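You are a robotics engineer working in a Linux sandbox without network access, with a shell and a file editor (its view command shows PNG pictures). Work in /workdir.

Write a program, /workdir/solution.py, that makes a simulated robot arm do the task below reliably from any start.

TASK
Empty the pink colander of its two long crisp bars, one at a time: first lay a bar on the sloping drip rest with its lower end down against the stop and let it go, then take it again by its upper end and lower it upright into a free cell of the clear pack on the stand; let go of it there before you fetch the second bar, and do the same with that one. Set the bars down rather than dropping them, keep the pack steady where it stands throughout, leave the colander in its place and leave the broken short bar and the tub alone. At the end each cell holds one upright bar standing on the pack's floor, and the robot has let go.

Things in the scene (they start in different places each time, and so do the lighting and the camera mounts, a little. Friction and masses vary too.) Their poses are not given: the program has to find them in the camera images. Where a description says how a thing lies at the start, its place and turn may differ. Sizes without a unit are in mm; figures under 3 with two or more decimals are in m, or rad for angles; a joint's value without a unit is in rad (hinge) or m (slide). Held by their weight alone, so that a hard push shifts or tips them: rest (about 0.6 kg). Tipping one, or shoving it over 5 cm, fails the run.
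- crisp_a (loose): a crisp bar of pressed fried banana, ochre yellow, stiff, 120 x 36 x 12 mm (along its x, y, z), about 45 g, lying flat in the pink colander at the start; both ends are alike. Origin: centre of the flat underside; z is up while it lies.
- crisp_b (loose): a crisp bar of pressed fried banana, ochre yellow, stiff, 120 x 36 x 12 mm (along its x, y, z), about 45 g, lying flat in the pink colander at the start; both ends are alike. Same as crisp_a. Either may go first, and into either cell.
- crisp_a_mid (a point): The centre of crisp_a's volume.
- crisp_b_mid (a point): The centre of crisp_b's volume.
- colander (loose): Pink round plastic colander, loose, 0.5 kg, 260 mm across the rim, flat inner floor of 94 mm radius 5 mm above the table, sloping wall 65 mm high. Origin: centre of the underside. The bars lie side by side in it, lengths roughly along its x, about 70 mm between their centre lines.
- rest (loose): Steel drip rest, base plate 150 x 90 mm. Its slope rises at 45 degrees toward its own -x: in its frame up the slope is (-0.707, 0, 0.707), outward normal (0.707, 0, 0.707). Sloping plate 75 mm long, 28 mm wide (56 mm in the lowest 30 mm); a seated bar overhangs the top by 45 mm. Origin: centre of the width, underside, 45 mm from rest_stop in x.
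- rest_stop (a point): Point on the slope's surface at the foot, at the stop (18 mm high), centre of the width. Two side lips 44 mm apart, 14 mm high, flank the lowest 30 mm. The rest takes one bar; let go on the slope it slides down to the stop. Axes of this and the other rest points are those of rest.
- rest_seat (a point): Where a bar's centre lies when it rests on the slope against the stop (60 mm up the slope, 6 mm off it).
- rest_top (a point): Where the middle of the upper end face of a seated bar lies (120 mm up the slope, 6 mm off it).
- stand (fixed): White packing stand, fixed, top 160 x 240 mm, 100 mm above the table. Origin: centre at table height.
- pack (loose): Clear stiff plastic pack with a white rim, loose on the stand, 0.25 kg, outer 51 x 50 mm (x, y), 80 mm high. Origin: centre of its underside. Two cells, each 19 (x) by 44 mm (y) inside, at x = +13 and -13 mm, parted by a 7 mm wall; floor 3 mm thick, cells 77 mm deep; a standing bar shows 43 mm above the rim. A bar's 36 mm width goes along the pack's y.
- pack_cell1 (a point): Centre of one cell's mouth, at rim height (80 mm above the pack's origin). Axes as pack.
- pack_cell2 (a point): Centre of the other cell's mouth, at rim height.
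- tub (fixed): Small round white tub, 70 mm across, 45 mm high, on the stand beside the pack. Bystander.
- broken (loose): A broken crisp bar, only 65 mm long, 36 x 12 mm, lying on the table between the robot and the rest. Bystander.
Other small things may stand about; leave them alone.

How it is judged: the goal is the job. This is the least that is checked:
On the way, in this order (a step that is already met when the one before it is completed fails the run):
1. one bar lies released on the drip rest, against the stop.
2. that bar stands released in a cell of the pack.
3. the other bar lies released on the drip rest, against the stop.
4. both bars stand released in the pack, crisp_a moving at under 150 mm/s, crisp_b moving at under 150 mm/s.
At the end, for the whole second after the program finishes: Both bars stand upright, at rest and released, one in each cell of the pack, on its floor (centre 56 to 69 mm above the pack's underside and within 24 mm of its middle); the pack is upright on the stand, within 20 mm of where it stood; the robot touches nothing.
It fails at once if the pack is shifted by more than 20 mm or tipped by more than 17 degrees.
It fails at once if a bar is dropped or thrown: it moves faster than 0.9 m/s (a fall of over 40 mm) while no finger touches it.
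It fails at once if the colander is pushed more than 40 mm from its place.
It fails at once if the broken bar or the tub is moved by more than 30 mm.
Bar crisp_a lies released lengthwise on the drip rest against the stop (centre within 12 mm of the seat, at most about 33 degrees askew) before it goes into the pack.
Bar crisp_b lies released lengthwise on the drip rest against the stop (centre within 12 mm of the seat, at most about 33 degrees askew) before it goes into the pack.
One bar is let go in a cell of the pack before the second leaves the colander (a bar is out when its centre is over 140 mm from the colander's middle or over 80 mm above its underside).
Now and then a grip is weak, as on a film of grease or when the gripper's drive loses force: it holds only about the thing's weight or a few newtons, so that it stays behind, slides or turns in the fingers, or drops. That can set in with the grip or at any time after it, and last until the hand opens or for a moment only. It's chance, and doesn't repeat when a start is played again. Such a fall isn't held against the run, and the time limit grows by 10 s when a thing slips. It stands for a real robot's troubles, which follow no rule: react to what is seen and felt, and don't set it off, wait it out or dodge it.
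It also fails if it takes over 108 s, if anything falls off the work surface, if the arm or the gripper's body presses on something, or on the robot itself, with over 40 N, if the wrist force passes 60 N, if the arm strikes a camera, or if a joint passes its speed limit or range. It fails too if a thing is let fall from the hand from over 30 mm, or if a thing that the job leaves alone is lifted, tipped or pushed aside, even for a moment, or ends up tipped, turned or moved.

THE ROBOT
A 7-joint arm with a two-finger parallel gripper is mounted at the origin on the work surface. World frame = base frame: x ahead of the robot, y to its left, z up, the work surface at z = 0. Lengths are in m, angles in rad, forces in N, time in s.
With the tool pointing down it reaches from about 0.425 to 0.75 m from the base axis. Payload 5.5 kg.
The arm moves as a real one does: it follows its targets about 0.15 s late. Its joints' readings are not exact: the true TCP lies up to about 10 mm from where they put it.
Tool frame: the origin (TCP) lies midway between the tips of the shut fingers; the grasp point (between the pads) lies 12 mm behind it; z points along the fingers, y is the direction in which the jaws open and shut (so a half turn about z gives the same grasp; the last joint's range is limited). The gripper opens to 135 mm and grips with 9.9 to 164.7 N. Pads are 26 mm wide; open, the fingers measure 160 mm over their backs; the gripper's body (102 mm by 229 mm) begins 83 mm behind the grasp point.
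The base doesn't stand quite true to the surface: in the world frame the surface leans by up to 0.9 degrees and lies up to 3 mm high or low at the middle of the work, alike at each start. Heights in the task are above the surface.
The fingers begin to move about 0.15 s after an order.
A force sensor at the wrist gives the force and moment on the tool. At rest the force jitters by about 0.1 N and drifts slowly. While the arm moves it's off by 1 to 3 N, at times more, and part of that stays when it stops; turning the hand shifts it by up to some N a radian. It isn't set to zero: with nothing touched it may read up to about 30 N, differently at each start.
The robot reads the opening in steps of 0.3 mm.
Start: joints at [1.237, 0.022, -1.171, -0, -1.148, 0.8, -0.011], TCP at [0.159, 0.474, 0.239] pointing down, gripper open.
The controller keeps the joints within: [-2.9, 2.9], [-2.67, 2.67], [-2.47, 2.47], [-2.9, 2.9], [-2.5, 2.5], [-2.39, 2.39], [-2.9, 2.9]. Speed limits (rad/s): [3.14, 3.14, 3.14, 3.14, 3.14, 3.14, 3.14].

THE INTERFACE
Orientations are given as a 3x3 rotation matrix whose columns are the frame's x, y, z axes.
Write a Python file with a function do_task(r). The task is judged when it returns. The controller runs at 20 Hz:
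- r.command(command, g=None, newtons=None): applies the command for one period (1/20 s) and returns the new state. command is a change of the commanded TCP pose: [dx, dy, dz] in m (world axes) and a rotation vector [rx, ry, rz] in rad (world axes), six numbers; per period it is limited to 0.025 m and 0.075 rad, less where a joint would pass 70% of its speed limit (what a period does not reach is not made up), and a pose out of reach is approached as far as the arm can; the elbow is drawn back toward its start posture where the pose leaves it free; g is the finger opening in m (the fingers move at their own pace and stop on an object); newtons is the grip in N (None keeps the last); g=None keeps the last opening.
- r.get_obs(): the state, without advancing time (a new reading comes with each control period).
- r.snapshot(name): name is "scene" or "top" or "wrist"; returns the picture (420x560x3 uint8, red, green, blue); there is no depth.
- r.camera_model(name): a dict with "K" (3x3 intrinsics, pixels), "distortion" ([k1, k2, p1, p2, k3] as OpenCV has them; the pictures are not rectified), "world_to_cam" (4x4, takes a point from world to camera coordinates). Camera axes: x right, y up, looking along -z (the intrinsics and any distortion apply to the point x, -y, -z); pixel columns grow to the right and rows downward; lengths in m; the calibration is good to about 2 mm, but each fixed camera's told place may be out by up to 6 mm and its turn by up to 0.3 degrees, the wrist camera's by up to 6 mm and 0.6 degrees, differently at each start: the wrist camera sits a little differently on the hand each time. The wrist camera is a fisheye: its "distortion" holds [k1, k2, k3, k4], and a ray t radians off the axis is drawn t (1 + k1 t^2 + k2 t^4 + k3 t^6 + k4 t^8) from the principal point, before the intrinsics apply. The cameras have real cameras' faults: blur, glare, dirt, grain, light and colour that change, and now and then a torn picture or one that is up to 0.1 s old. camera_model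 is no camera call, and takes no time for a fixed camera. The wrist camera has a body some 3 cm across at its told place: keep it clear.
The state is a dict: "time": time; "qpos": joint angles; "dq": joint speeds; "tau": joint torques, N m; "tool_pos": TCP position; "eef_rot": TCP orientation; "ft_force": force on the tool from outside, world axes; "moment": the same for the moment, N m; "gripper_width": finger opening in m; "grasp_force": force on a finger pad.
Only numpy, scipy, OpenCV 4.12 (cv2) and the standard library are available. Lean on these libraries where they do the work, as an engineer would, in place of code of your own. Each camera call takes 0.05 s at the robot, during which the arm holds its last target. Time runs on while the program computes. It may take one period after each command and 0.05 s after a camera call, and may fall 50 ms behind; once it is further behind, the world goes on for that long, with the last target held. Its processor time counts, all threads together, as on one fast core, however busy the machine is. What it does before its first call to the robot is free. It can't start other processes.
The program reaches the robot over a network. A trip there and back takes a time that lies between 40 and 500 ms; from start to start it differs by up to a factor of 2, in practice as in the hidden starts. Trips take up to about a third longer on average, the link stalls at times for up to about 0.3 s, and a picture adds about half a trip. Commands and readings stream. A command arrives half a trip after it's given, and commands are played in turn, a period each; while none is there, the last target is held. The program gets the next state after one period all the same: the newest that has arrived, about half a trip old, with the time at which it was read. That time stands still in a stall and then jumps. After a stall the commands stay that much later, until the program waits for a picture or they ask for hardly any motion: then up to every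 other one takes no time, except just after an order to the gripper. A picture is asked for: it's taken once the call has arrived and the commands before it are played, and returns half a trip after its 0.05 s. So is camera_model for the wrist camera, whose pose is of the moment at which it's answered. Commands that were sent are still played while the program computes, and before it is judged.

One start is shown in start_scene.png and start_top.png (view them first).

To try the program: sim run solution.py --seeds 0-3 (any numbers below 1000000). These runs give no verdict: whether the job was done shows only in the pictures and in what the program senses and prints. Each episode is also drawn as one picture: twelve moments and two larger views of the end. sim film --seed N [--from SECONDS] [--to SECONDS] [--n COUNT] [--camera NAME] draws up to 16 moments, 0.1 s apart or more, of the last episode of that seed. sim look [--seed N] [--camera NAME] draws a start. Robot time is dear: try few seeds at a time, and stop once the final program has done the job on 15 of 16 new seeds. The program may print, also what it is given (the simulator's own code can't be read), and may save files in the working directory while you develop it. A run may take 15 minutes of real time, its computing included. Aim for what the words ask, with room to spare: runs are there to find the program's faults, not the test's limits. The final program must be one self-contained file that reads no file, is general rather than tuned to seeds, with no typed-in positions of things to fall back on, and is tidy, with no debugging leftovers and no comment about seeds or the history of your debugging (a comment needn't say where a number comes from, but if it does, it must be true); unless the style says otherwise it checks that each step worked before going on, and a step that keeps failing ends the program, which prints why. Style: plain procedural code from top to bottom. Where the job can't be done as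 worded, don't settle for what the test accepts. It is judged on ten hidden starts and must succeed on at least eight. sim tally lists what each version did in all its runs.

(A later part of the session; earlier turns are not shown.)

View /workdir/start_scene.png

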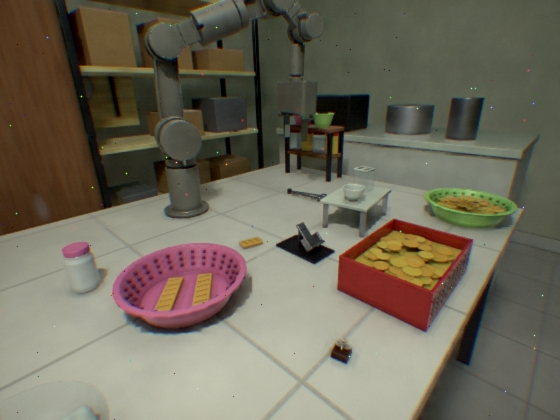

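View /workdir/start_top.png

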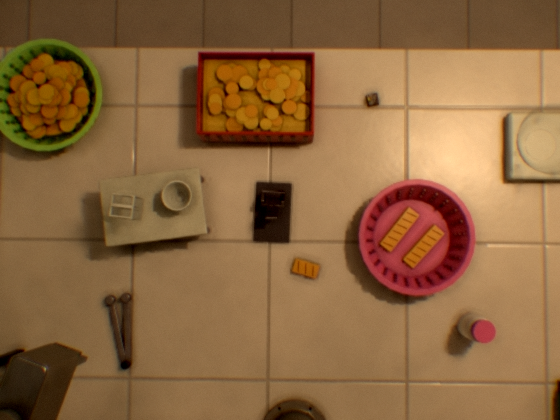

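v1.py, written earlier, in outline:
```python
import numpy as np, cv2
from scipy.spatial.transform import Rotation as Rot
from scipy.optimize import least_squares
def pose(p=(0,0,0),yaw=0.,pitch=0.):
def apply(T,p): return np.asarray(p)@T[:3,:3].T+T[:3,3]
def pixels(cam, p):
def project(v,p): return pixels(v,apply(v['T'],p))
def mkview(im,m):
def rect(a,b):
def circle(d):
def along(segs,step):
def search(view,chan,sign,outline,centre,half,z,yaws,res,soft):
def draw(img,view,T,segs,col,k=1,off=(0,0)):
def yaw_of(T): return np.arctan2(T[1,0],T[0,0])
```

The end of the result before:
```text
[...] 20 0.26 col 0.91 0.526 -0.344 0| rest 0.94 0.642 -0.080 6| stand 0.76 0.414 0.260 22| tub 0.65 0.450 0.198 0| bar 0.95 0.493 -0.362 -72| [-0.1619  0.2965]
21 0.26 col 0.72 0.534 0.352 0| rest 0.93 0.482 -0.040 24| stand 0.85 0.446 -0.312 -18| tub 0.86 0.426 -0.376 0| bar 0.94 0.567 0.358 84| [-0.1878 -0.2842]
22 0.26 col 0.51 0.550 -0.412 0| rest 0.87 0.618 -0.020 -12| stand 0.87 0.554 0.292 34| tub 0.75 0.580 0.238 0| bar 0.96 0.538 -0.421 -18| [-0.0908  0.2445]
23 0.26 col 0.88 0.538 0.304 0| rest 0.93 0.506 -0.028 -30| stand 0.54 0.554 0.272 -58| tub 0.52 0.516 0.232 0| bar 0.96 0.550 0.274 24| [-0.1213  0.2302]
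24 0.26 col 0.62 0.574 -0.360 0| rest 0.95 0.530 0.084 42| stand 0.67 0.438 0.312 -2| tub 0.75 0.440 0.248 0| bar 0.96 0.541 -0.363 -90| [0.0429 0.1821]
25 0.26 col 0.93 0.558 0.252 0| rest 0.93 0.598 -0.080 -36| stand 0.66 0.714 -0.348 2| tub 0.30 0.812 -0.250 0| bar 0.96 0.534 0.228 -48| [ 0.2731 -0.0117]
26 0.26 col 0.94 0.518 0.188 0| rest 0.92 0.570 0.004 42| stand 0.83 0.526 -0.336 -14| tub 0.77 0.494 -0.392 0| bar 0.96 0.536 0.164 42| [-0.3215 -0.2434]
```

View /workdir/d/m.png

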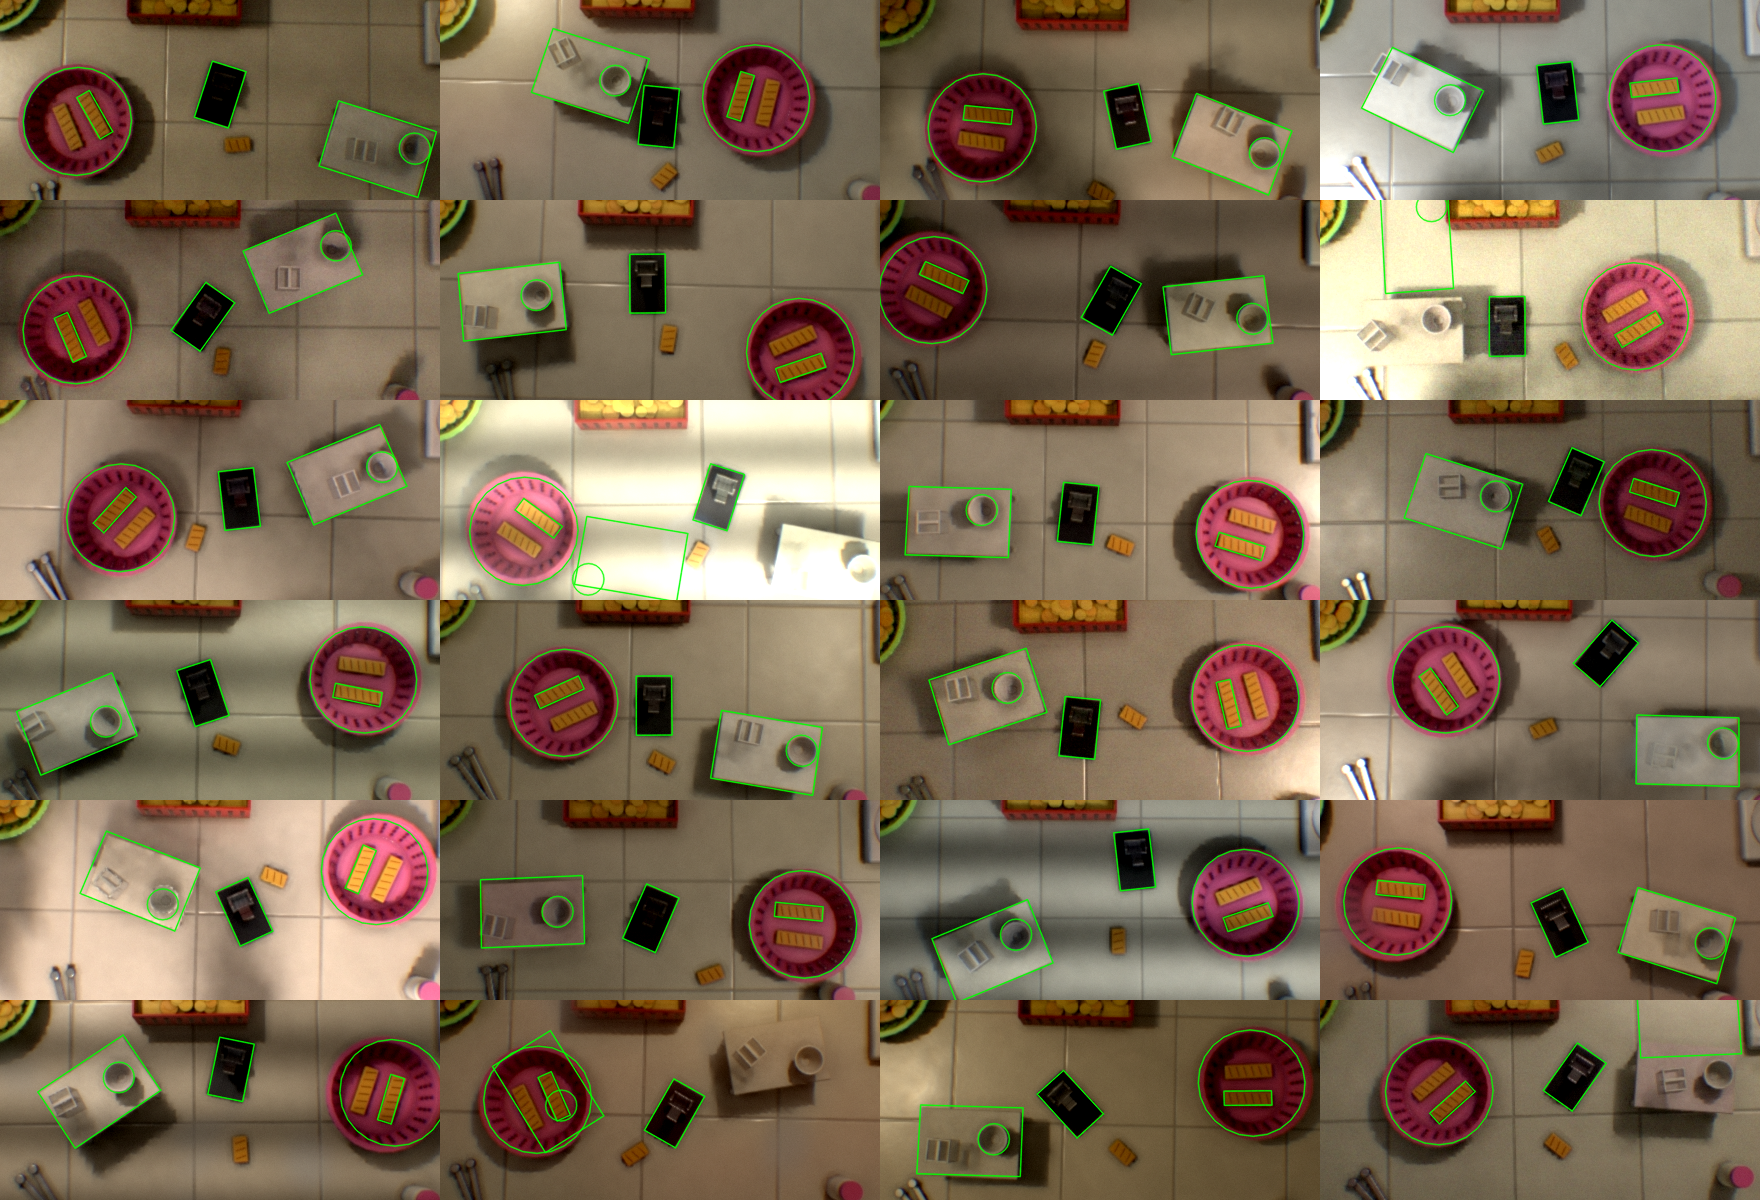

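```bash
cd /workdir; cat >> v1.py <<'E'
PACK_OUT=np.vstack([rect(.051,.050),rect(.019,.044)[:,::-1]+[.013,0],rect(.019,.044)[:,::-1]-[.013,0]])
E
cat > t1.py <<'E'
from v1 import *
import pickle,glob,time
m=pickle.load(open(sorted(glob.glob('d/p0*'))[0],'rb'))['top'][1]
out=[]
for s in range(2,27):
    im=cv2.imread('pics/look_%d.png'%s);v=mkview(im[...,::-1].copy(),m)
    C=(0.52,0);H=(0.17,0.47)
    t=time.time()
    o=dict(tub=search(v,'light',0,circle(.066),C,H,.145,[0],.002,.02),
     tub2=search(v,'light',1,np.vstack([circle(.072),circle(.062)[:,::-1]]),C,H,.145,[0],.002,.02),
     pack=search(v,'light',1,PACK_OUT,C,H,.18,np.radians(np.arange(-90,90,10)),.002,.02))
    t=time.time()-t
    for k,sh,c in [('tub',circle(.07),(0,255,0)),('tub2',circle(.08),(255,0,0)),('pack',rect(.07,.07),(0,0,255))]: draw(im,v,o[k][1],sh,c)
    print(s,round(t,2),*['%s %.2f %.3f %.3f %.0f|'%(k,a,T[0,3],T[1,3],np.degrees(yaw_of(T))) for k,(a,T) in o.items()])
    out.append(im[120:320,60:500])
cv2.imwrite('d/m.png',np.vstack([np.hstack(out[i:i+4]) for i in range(0,24,4)]))
E
python3 t1.py
```

View /workdir/d/m.png

```text
2 0.15 tub 0.78 0.412 -0.432 0| tub2 0.45 0.416 -0.432 0| pack 0.54 0.410 -0.310 80|
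3 0.14 tub 0.79 0.574 0.106 0| tub2 0.65 0.574 0.110 0| pack 0.44 0.636 0.230 -70|
4 0.14 tub 0.83 0.404 -0.362 0| tub2 0.62 0.400 -0.362 0| pack 0.57 0.474 -0.282 60|
5 0.15 tub 0.78 0.526 0.210 0| tub2 0.57 0.526 0.216 0| pack 0.59 0.598 0.348 60|
6 0.15 tub 0.87 0.650 -0.256 0| tub2 0.48 0.644 -0.254 0| pack 0.52 0.574 -0.148 -90|
7 0.15 tub 0.81 0.540 0.288 0| tub2 0.53 0.544 0.290 0| pack 0.48 0.610 0.038 0|
8 0.15 tub 0.80 0.482 -0.338 0| tub2 0.50 0.480 -0.340 0| pack 0.42 0.604 0.456 -30|
9 0.15 tub 0.78 0.486 0.240 0| tub2 0.53 0.484 0.246 0| pack 0.48 0.448 0.380 40|
10 0.15 tub 0.79 0.606 -0.366 0| tub2 0.47 0.602 -0.364 0| pack 0.71 0.558 -0.274 -70|
11 0.15 tub 0.54 0.370 -0.446 0| tub2 0.29 0.364 -0.448 0| pack 0.36 0.568 -0.138 -20|
12 0.15 tub 0.81 0.504 0.276 0| tub2 0.61 0.506 0.272 0| pack 0.67 0.478 0.384 0|
13 0.14 tub 0.75 0.536 0.108 0| tub2 0.50 0.536 0.114 0| pack 0.38 0.518 -0.334 0|
14 0.15 tub 0.82 0.480 0.266 0| tub2 0.48 0.484 0.264 0| pack 0.56 0.470 0.424 30|
15 0.15 tub 0.80 0.410 -0.310 0| tub2 0.54 0.414 -0.314 0| pack 0.39 0.550 0.022 0|
16 0.16 tub 0.81 0.556 0.218 0| tub2 0.45 0.556 0.214 0| pack 0.71 0.552 0.320 -80|
17 0.15 tub 0.80 0.426 -0.406 0| tub2 0.42 0.424 -0.402 0| pack 0.40 0.566 0.164 -60|
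18 0.15 tub 0.58 0.534 -0.040 0| tub2 0.38 0.528 0.136 0| pack 0.35 0.596 -0.362 60|
19 0.15 tub 0.80 0.502 0.244 0| tub2 0.65 0.502 0.240 0| pack 0.61 0.468 0.372 80|
20 0.15 tub 0.75 0.446 0.200 0| tub2 0.39 0.442 0.198 0| pack 0.57 0.400 0.288 -50|
21 0.15 tub 0.85 0.428 -0.374 0| tub2 0.38 0.432 -0.372 0| pack 0.39 0.472 0.304 -10|
22 0.15 tub 0.80 0.582 0.238 0| tub2 0.61 0.584 0.240 0| pack 0.56 0.524 0.358 30|
23 0.14 tub 0.80 0.614 -0.332 0| tub2 0.62 0.618 -0.334 0| pack 0.59 0.632 -0.198 -50|
24 0.14 tub 0.78 0.440 0.248 0| tub2 0.71 0.440 0.254 0| pack 0.48 0.416 0.364 80|
25 0.14 tub 0.79 0.582 -0.398 0| tub2 0.57 0.586 -0.402 0| pack 0.44 0.570 -0.292 0|
26 0.14 tub 0.74 0.492 -0.394 0| tub2 0.55 0.488 -0.392 0| pack 0.49 0.530 -0.280 -80|
```

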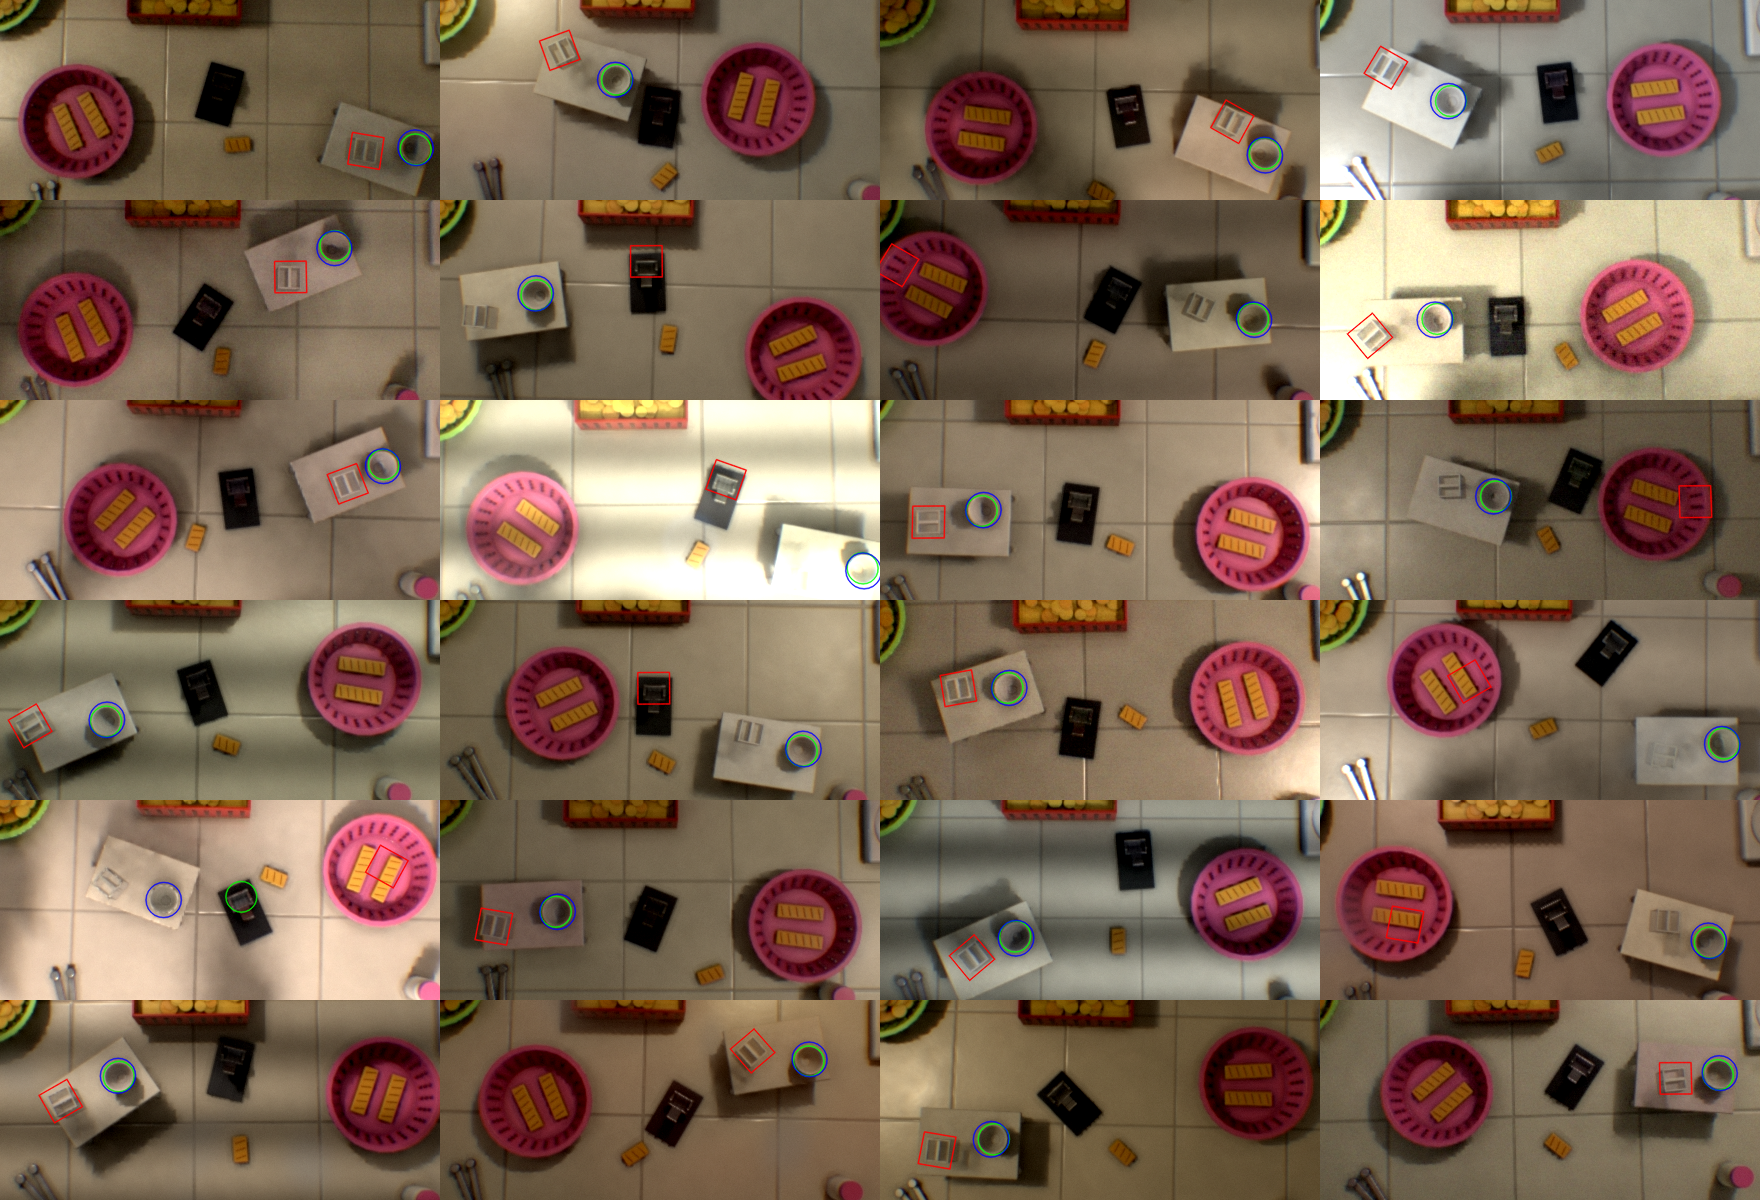

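```bash
cd /workdir; (cat v1.py; cat <<'E'
import pickle,time,os
def down(yaw,tilt=0):
    R=np.array([[-1,0,0],[0,1,0],[0,0,-1.]])
    return Rot.from_euler('z',yaw).as_matrix()@Rot.from_euler('y',-tilt).as_matrix()@R
def do_task(r):
    o=r.get_obs(); S={'p':o['tool_pos'].copy(),'R':o['eef_rot'].copy()}
    log=[];shots=[]
    def step(c,g=None):
        o=r.command(c,g); log.append((o,S['p'].copy(),S['R'].copy())); return o
    def move(p,R,g=None,v=0.4,w=1.3):
        p=np.array(p,float);d=p-S['p'];rv=Rot.from_matrix(R@S['R'].T).as_rotvec()
        n=int(max(np.linalg.norm(d)/v,np.linalg.norm(rv)/w,0.3)*1.5*20)+1
        s=np.linspace(0,1,n+1);s=3*s*s-2*s**3
        for ds in np.diff(s):
            S['p']=S['p']+d*ds;S['R']=Rot.from_rotvec(rv*ds).as_matrix()@S['R']
            step(np.r_[d*ds,rv*ds],g)
    def shot(tag,n=10,nm='wrist'):
        for i in range(n): o=step(np.zeros(6))
        im=r.snapshot(nm);m=r.camera_model(nm);o=r.get_obs()
        shots.append((tag,nm,im,m,o))
        return mkview(im,m)
    top=shot('top',0,'top');shot('start',0)
    C=(0.52,0);H=(0.17,0.47)
    sv=survey(top)
    tub=search(top,'light',1,np.vstack([circle(.072),circle(.062)[:,::-1]]),C,H,.145,[0],.002,.02)[1][:3,3]
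    move([S['p'][0]+.1,S['p'][1],0.3],S['R'])
    az=np.arctan2(tub[1],tub[0])
    move([tub[0],tub[1]+0.05,0.3],down(az));v=shot('tub')
    s,P=search(v,'light',1,PACK_OUT,tub[:2],(.19,.19),.18,np.radians(np.arange(-90,90,6)),.0015,.02)
    print('pack',s,P[:3,3],yaw_of(P),tub)
    y=(yaw_of(P)-az+np.pi/2)%np.pi-np.pi/2+az
    if np.linalg.norm(P[:2,3]-tub[:2])<.2 and np.linalg.norm(P[:2,3])>.42:
        move([P[0,3],P[1,3],0.30],down(y),0.036);shot('pack_hi')
        move([P[0,3],P[1,3],0.21],down(y),0.09);shot('pack_lo')
        move([P[0,3],P[1,3],0.30],down(y))
    T=sv['rest'][1];y=yaw_of(T)
    move([T[0,3],T[1,3],0.30],down(y),0.0);shot('rest_hi')
    move(apply(T,[0.02,0,.17]),down(y,-0.35),0.06);shot('rest_in')
    move(apply(T,[0.0,0,.22]),down(y,0.3),0.135);shot('rest_out')
    T=sv['bar'][1]
    move([S['p'][0],S['p'][1],0.27],down(y))
    move([T[0,3],T[1,3],0.27],down(yaw_of(T)))
    move([T[0,3],T[1,3],0.09],down(yaw_of(T),0.3),0.06);shot('bar')
    pickle.dump((log,shots,sv,tub,P),open('d/p2_%d.pkl'%int(time.time()*1000),'wb'))
E
) > probe2.py; for s in 1 9 11 17 18 2; do sim run probe2.py --seeds $s; mv d/p2_1*.pkl d/q_$s.pkl; done
python3 -c "
import cv2,numpy as np,pickle
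rows=[]
for s in [1,9,11,17,18,2]:
    log,shots,*_=pickle.load(open('d/q_%d.pkl'%s,'rb'))
    D={s[0]:s[2][60:330,150:450,::-1] for s in shots}
    rows.append(np.hstack([D.get(k,D['tub']*0) for k in ['tub','pack_hi','pack_lo','rest_in','rest_out','bar']]))
cv2.imwrite('d/m.png',np.vstack(rows))
"
```

View /workdir/d/m.png

```text
seed 1: ran (18.25 s, 0.63 s of it while the program computed)
  peaks (forces smoothed over 0.04 s; joint_speed as a share of its limit): {'wrist_N': 3.47, 'joint_speed': 0.58}
  printed:
    pack 0.55238276720047 [0.5395 0.395  0.18  ] -1.4660765716752369 [0.538 0.308 0.145]
seed 1 drawn, picture: /workdir/pics/film_4_1.png
1 run
seed 9: ran (17.14 s, 0.63 s of it while the program computed)
  peaks (forces smoothed over 0.04 s; joint_speed as a share of its limit): {'wrist_N': 4.1, 'joint_speed': 0.51}
  printed:
    pack 0.5795325636863708 [0.4565 0.4005 0.18  ] 0.7330382858376184 [0.494 0.258 0.145]
seed 9 drawn, picture: /workdir/pics/film_5_9.png
1 run
seed 11: ran (20.25 s, 0.62 s of it while the program computed)
  peaks (forces smoothed over 0.04 s; joint_speed as a share of its limit): {'wrist_N': 3.69, 'joint_speed': 0.53}
  printed:
    pack 0.5429799556732178 [ 0.3495 -0.3105  0.18  ] 1.4660765716752369 [ 0.354 -0.438  0.145]
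seed 11 drawn, picture: /workdir/pics/film_6_11.png
1 run
seed 17: ran (20.28 s, 0.63 s of it while the program computed)
  peaks (forces smoothed over 0.04 s; joint_speed as a share of its limit): {'wrist_N': 3.5, 'joint_speed': 0.63}
  printed:
    pack 0.3048602342605591 [ 0.4055 -0.2545  0.18  ] -0.1047197551196598 [ 0.416 -0.376  0.145]
seed 17 drawn, picture: /workdir/pics/film_7_17.png
1 run
seed 18: ran (18.65 s, 0.61 s of it while the program computed)
  peaks (forces smoothed over 0.04 s; joint_speed as a share of its limit): {'wrist_N': 3.89, 'joint_speed': 0.59}
  printed:
    pack 0.6206310391426086 [0.547 0.291 0.18 ] -0.6283185307179586 [0.502 0.162 0.145]
seed 18 drawn, picture: /workdir/pics/film_8_18.png
1 run
seed 2: ran (20.51 s, 0.63 s of it while the program computed)
  peaks (forces smoothed over 0.04 s; joint_speed as a share of its limit): {'wrist_N': 3.72, 'joint_speed': 0.52}
  printed:
    pack 0.504381537437439 [ 0.42   -0.3255  0.18  ] 1.361356816555577 [ 0.426 -0.444  0.145]
seed 2 drawn, picture: /workdir/pics/film_9_2.png
1 run
```

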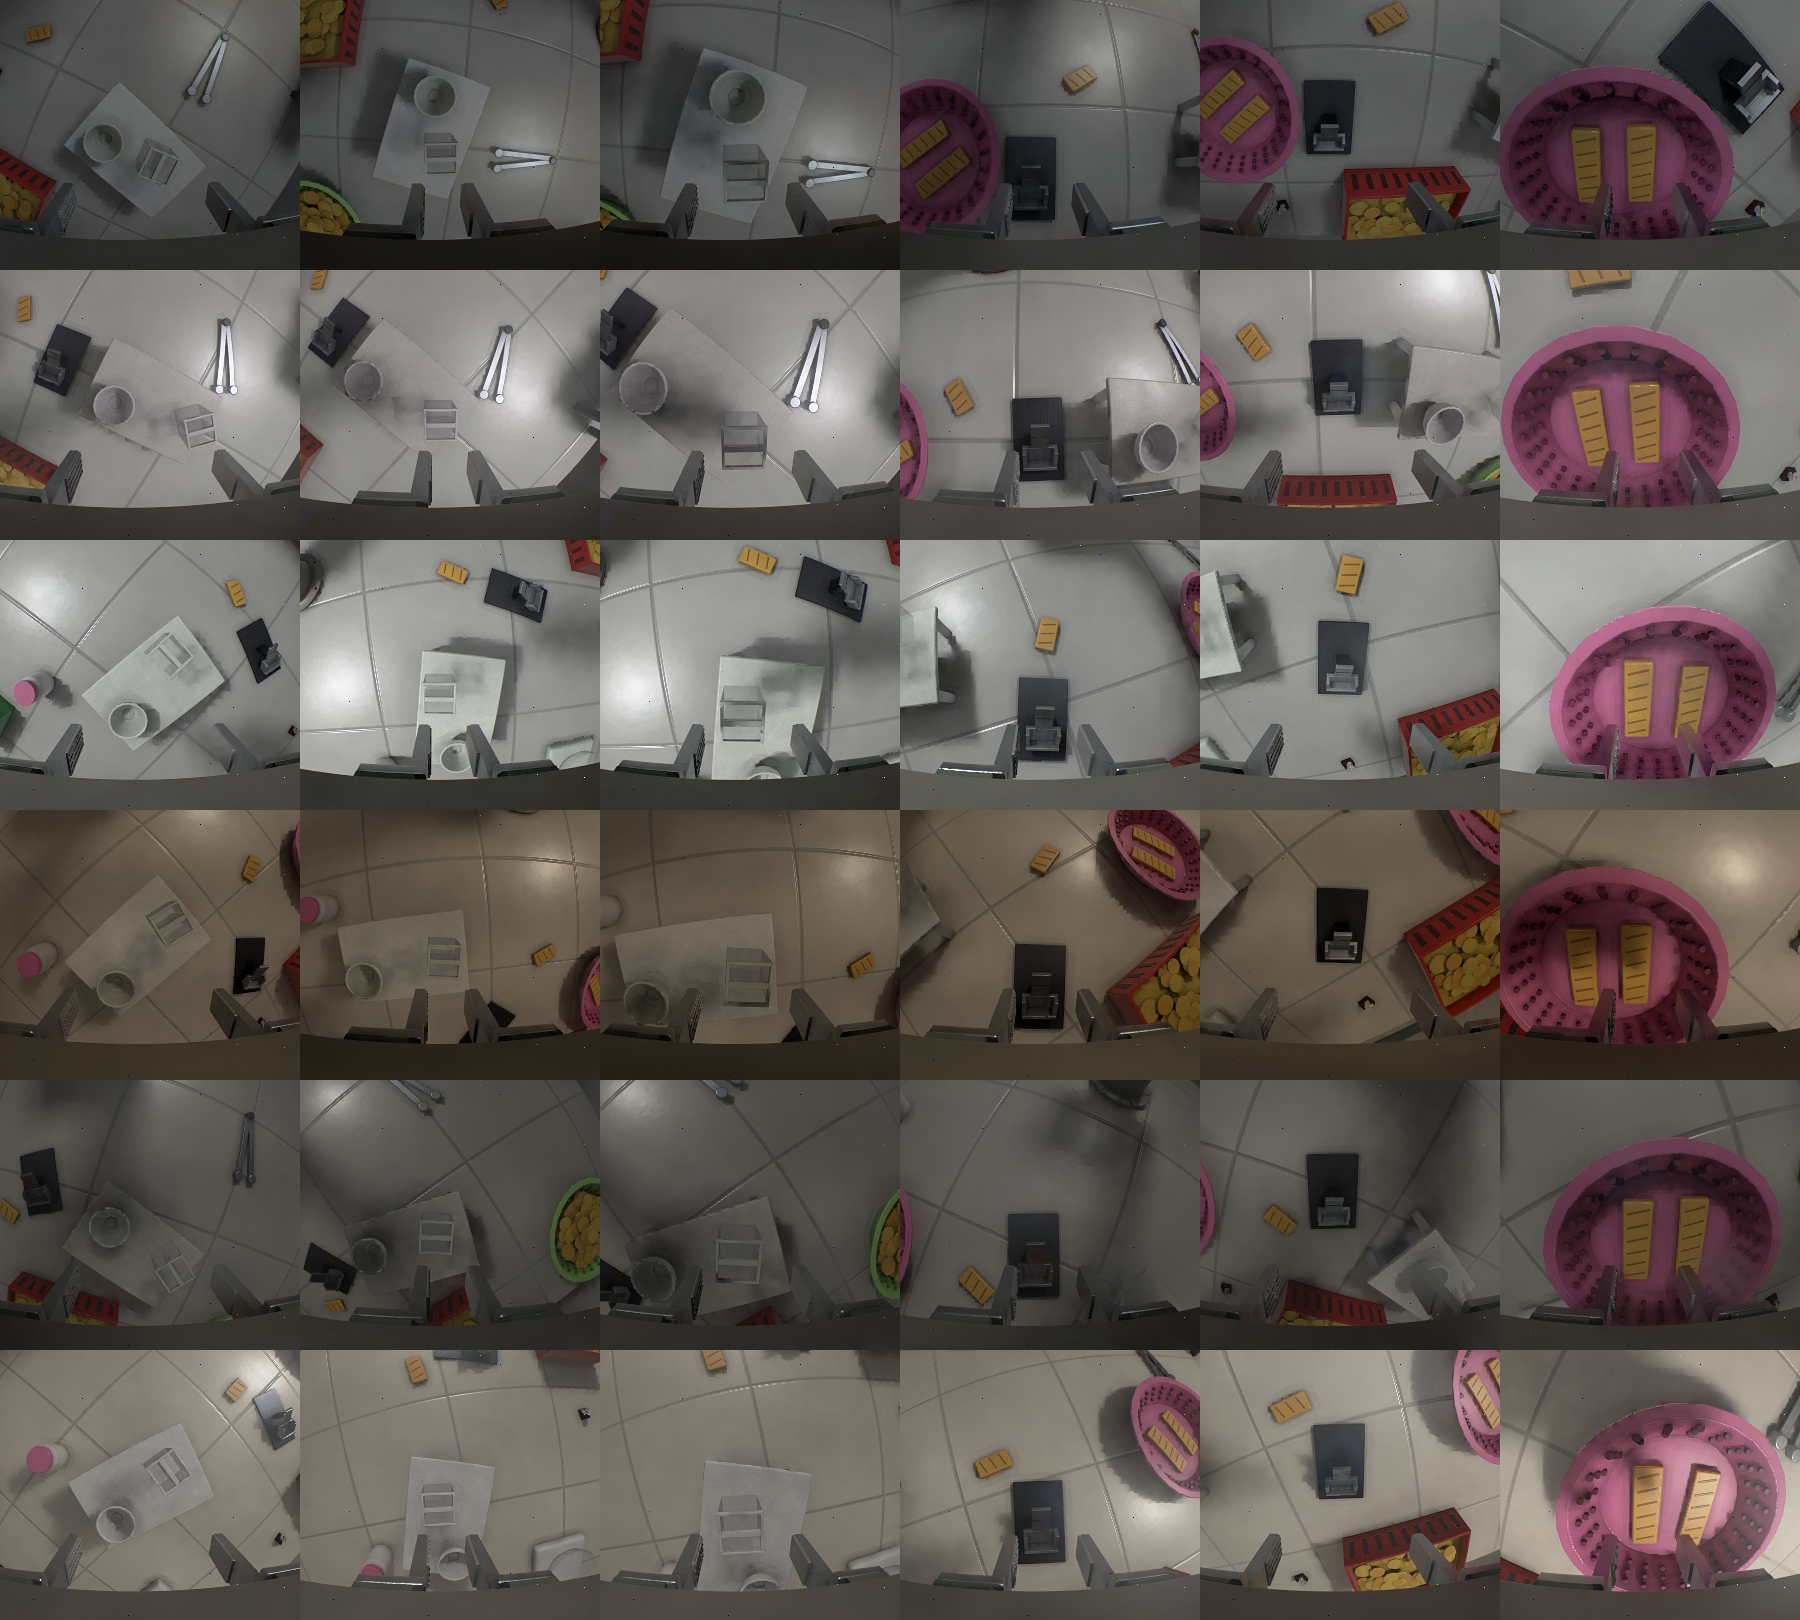

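```bash
cd /workdir; python3 -c "
import cv2,numpy as np,pickle
from v1 import *
rows=[]
for k in ['pack_hi','pack_lo','tub']:
  row=[]
  for s in [1,9,11,17,18,2]:
    log,shots,sv,tub,P=pickle.load(open('d/q_%d.pkl'%s,'rb'))
    sh=[x for x in shots if x[0]==k][0];v=mkview(sh[2],sh[3]);u,w=project(v,P[:3,3]).astype(int);h=42 if k=='pack_lo' else 32
    c=sh[2][w-h-8:w+h-8,u-h:u+h,::-1].astype(float);c/=c.mean((0,1));lo,hi=np.percentile(c,[1,99.7]);c=np.clip((c-lo)/(hi-lo)*255,0,255)
    row.append(cv2.resize(c.astype(np.uint8),(600,600),interpolation=cv2.INTER_CUBIC))
  rows+= [np.hstack(row[:3]),np.hstack(row[3:])]
cv2.imwrite('d/m.png',np.vstack(rows[:2]));cv2.imwrite('d/m2.png',np.vstack(rows[2:4]))
"
```

View /workdir/d/m.png

View /workdir/d/m2.png

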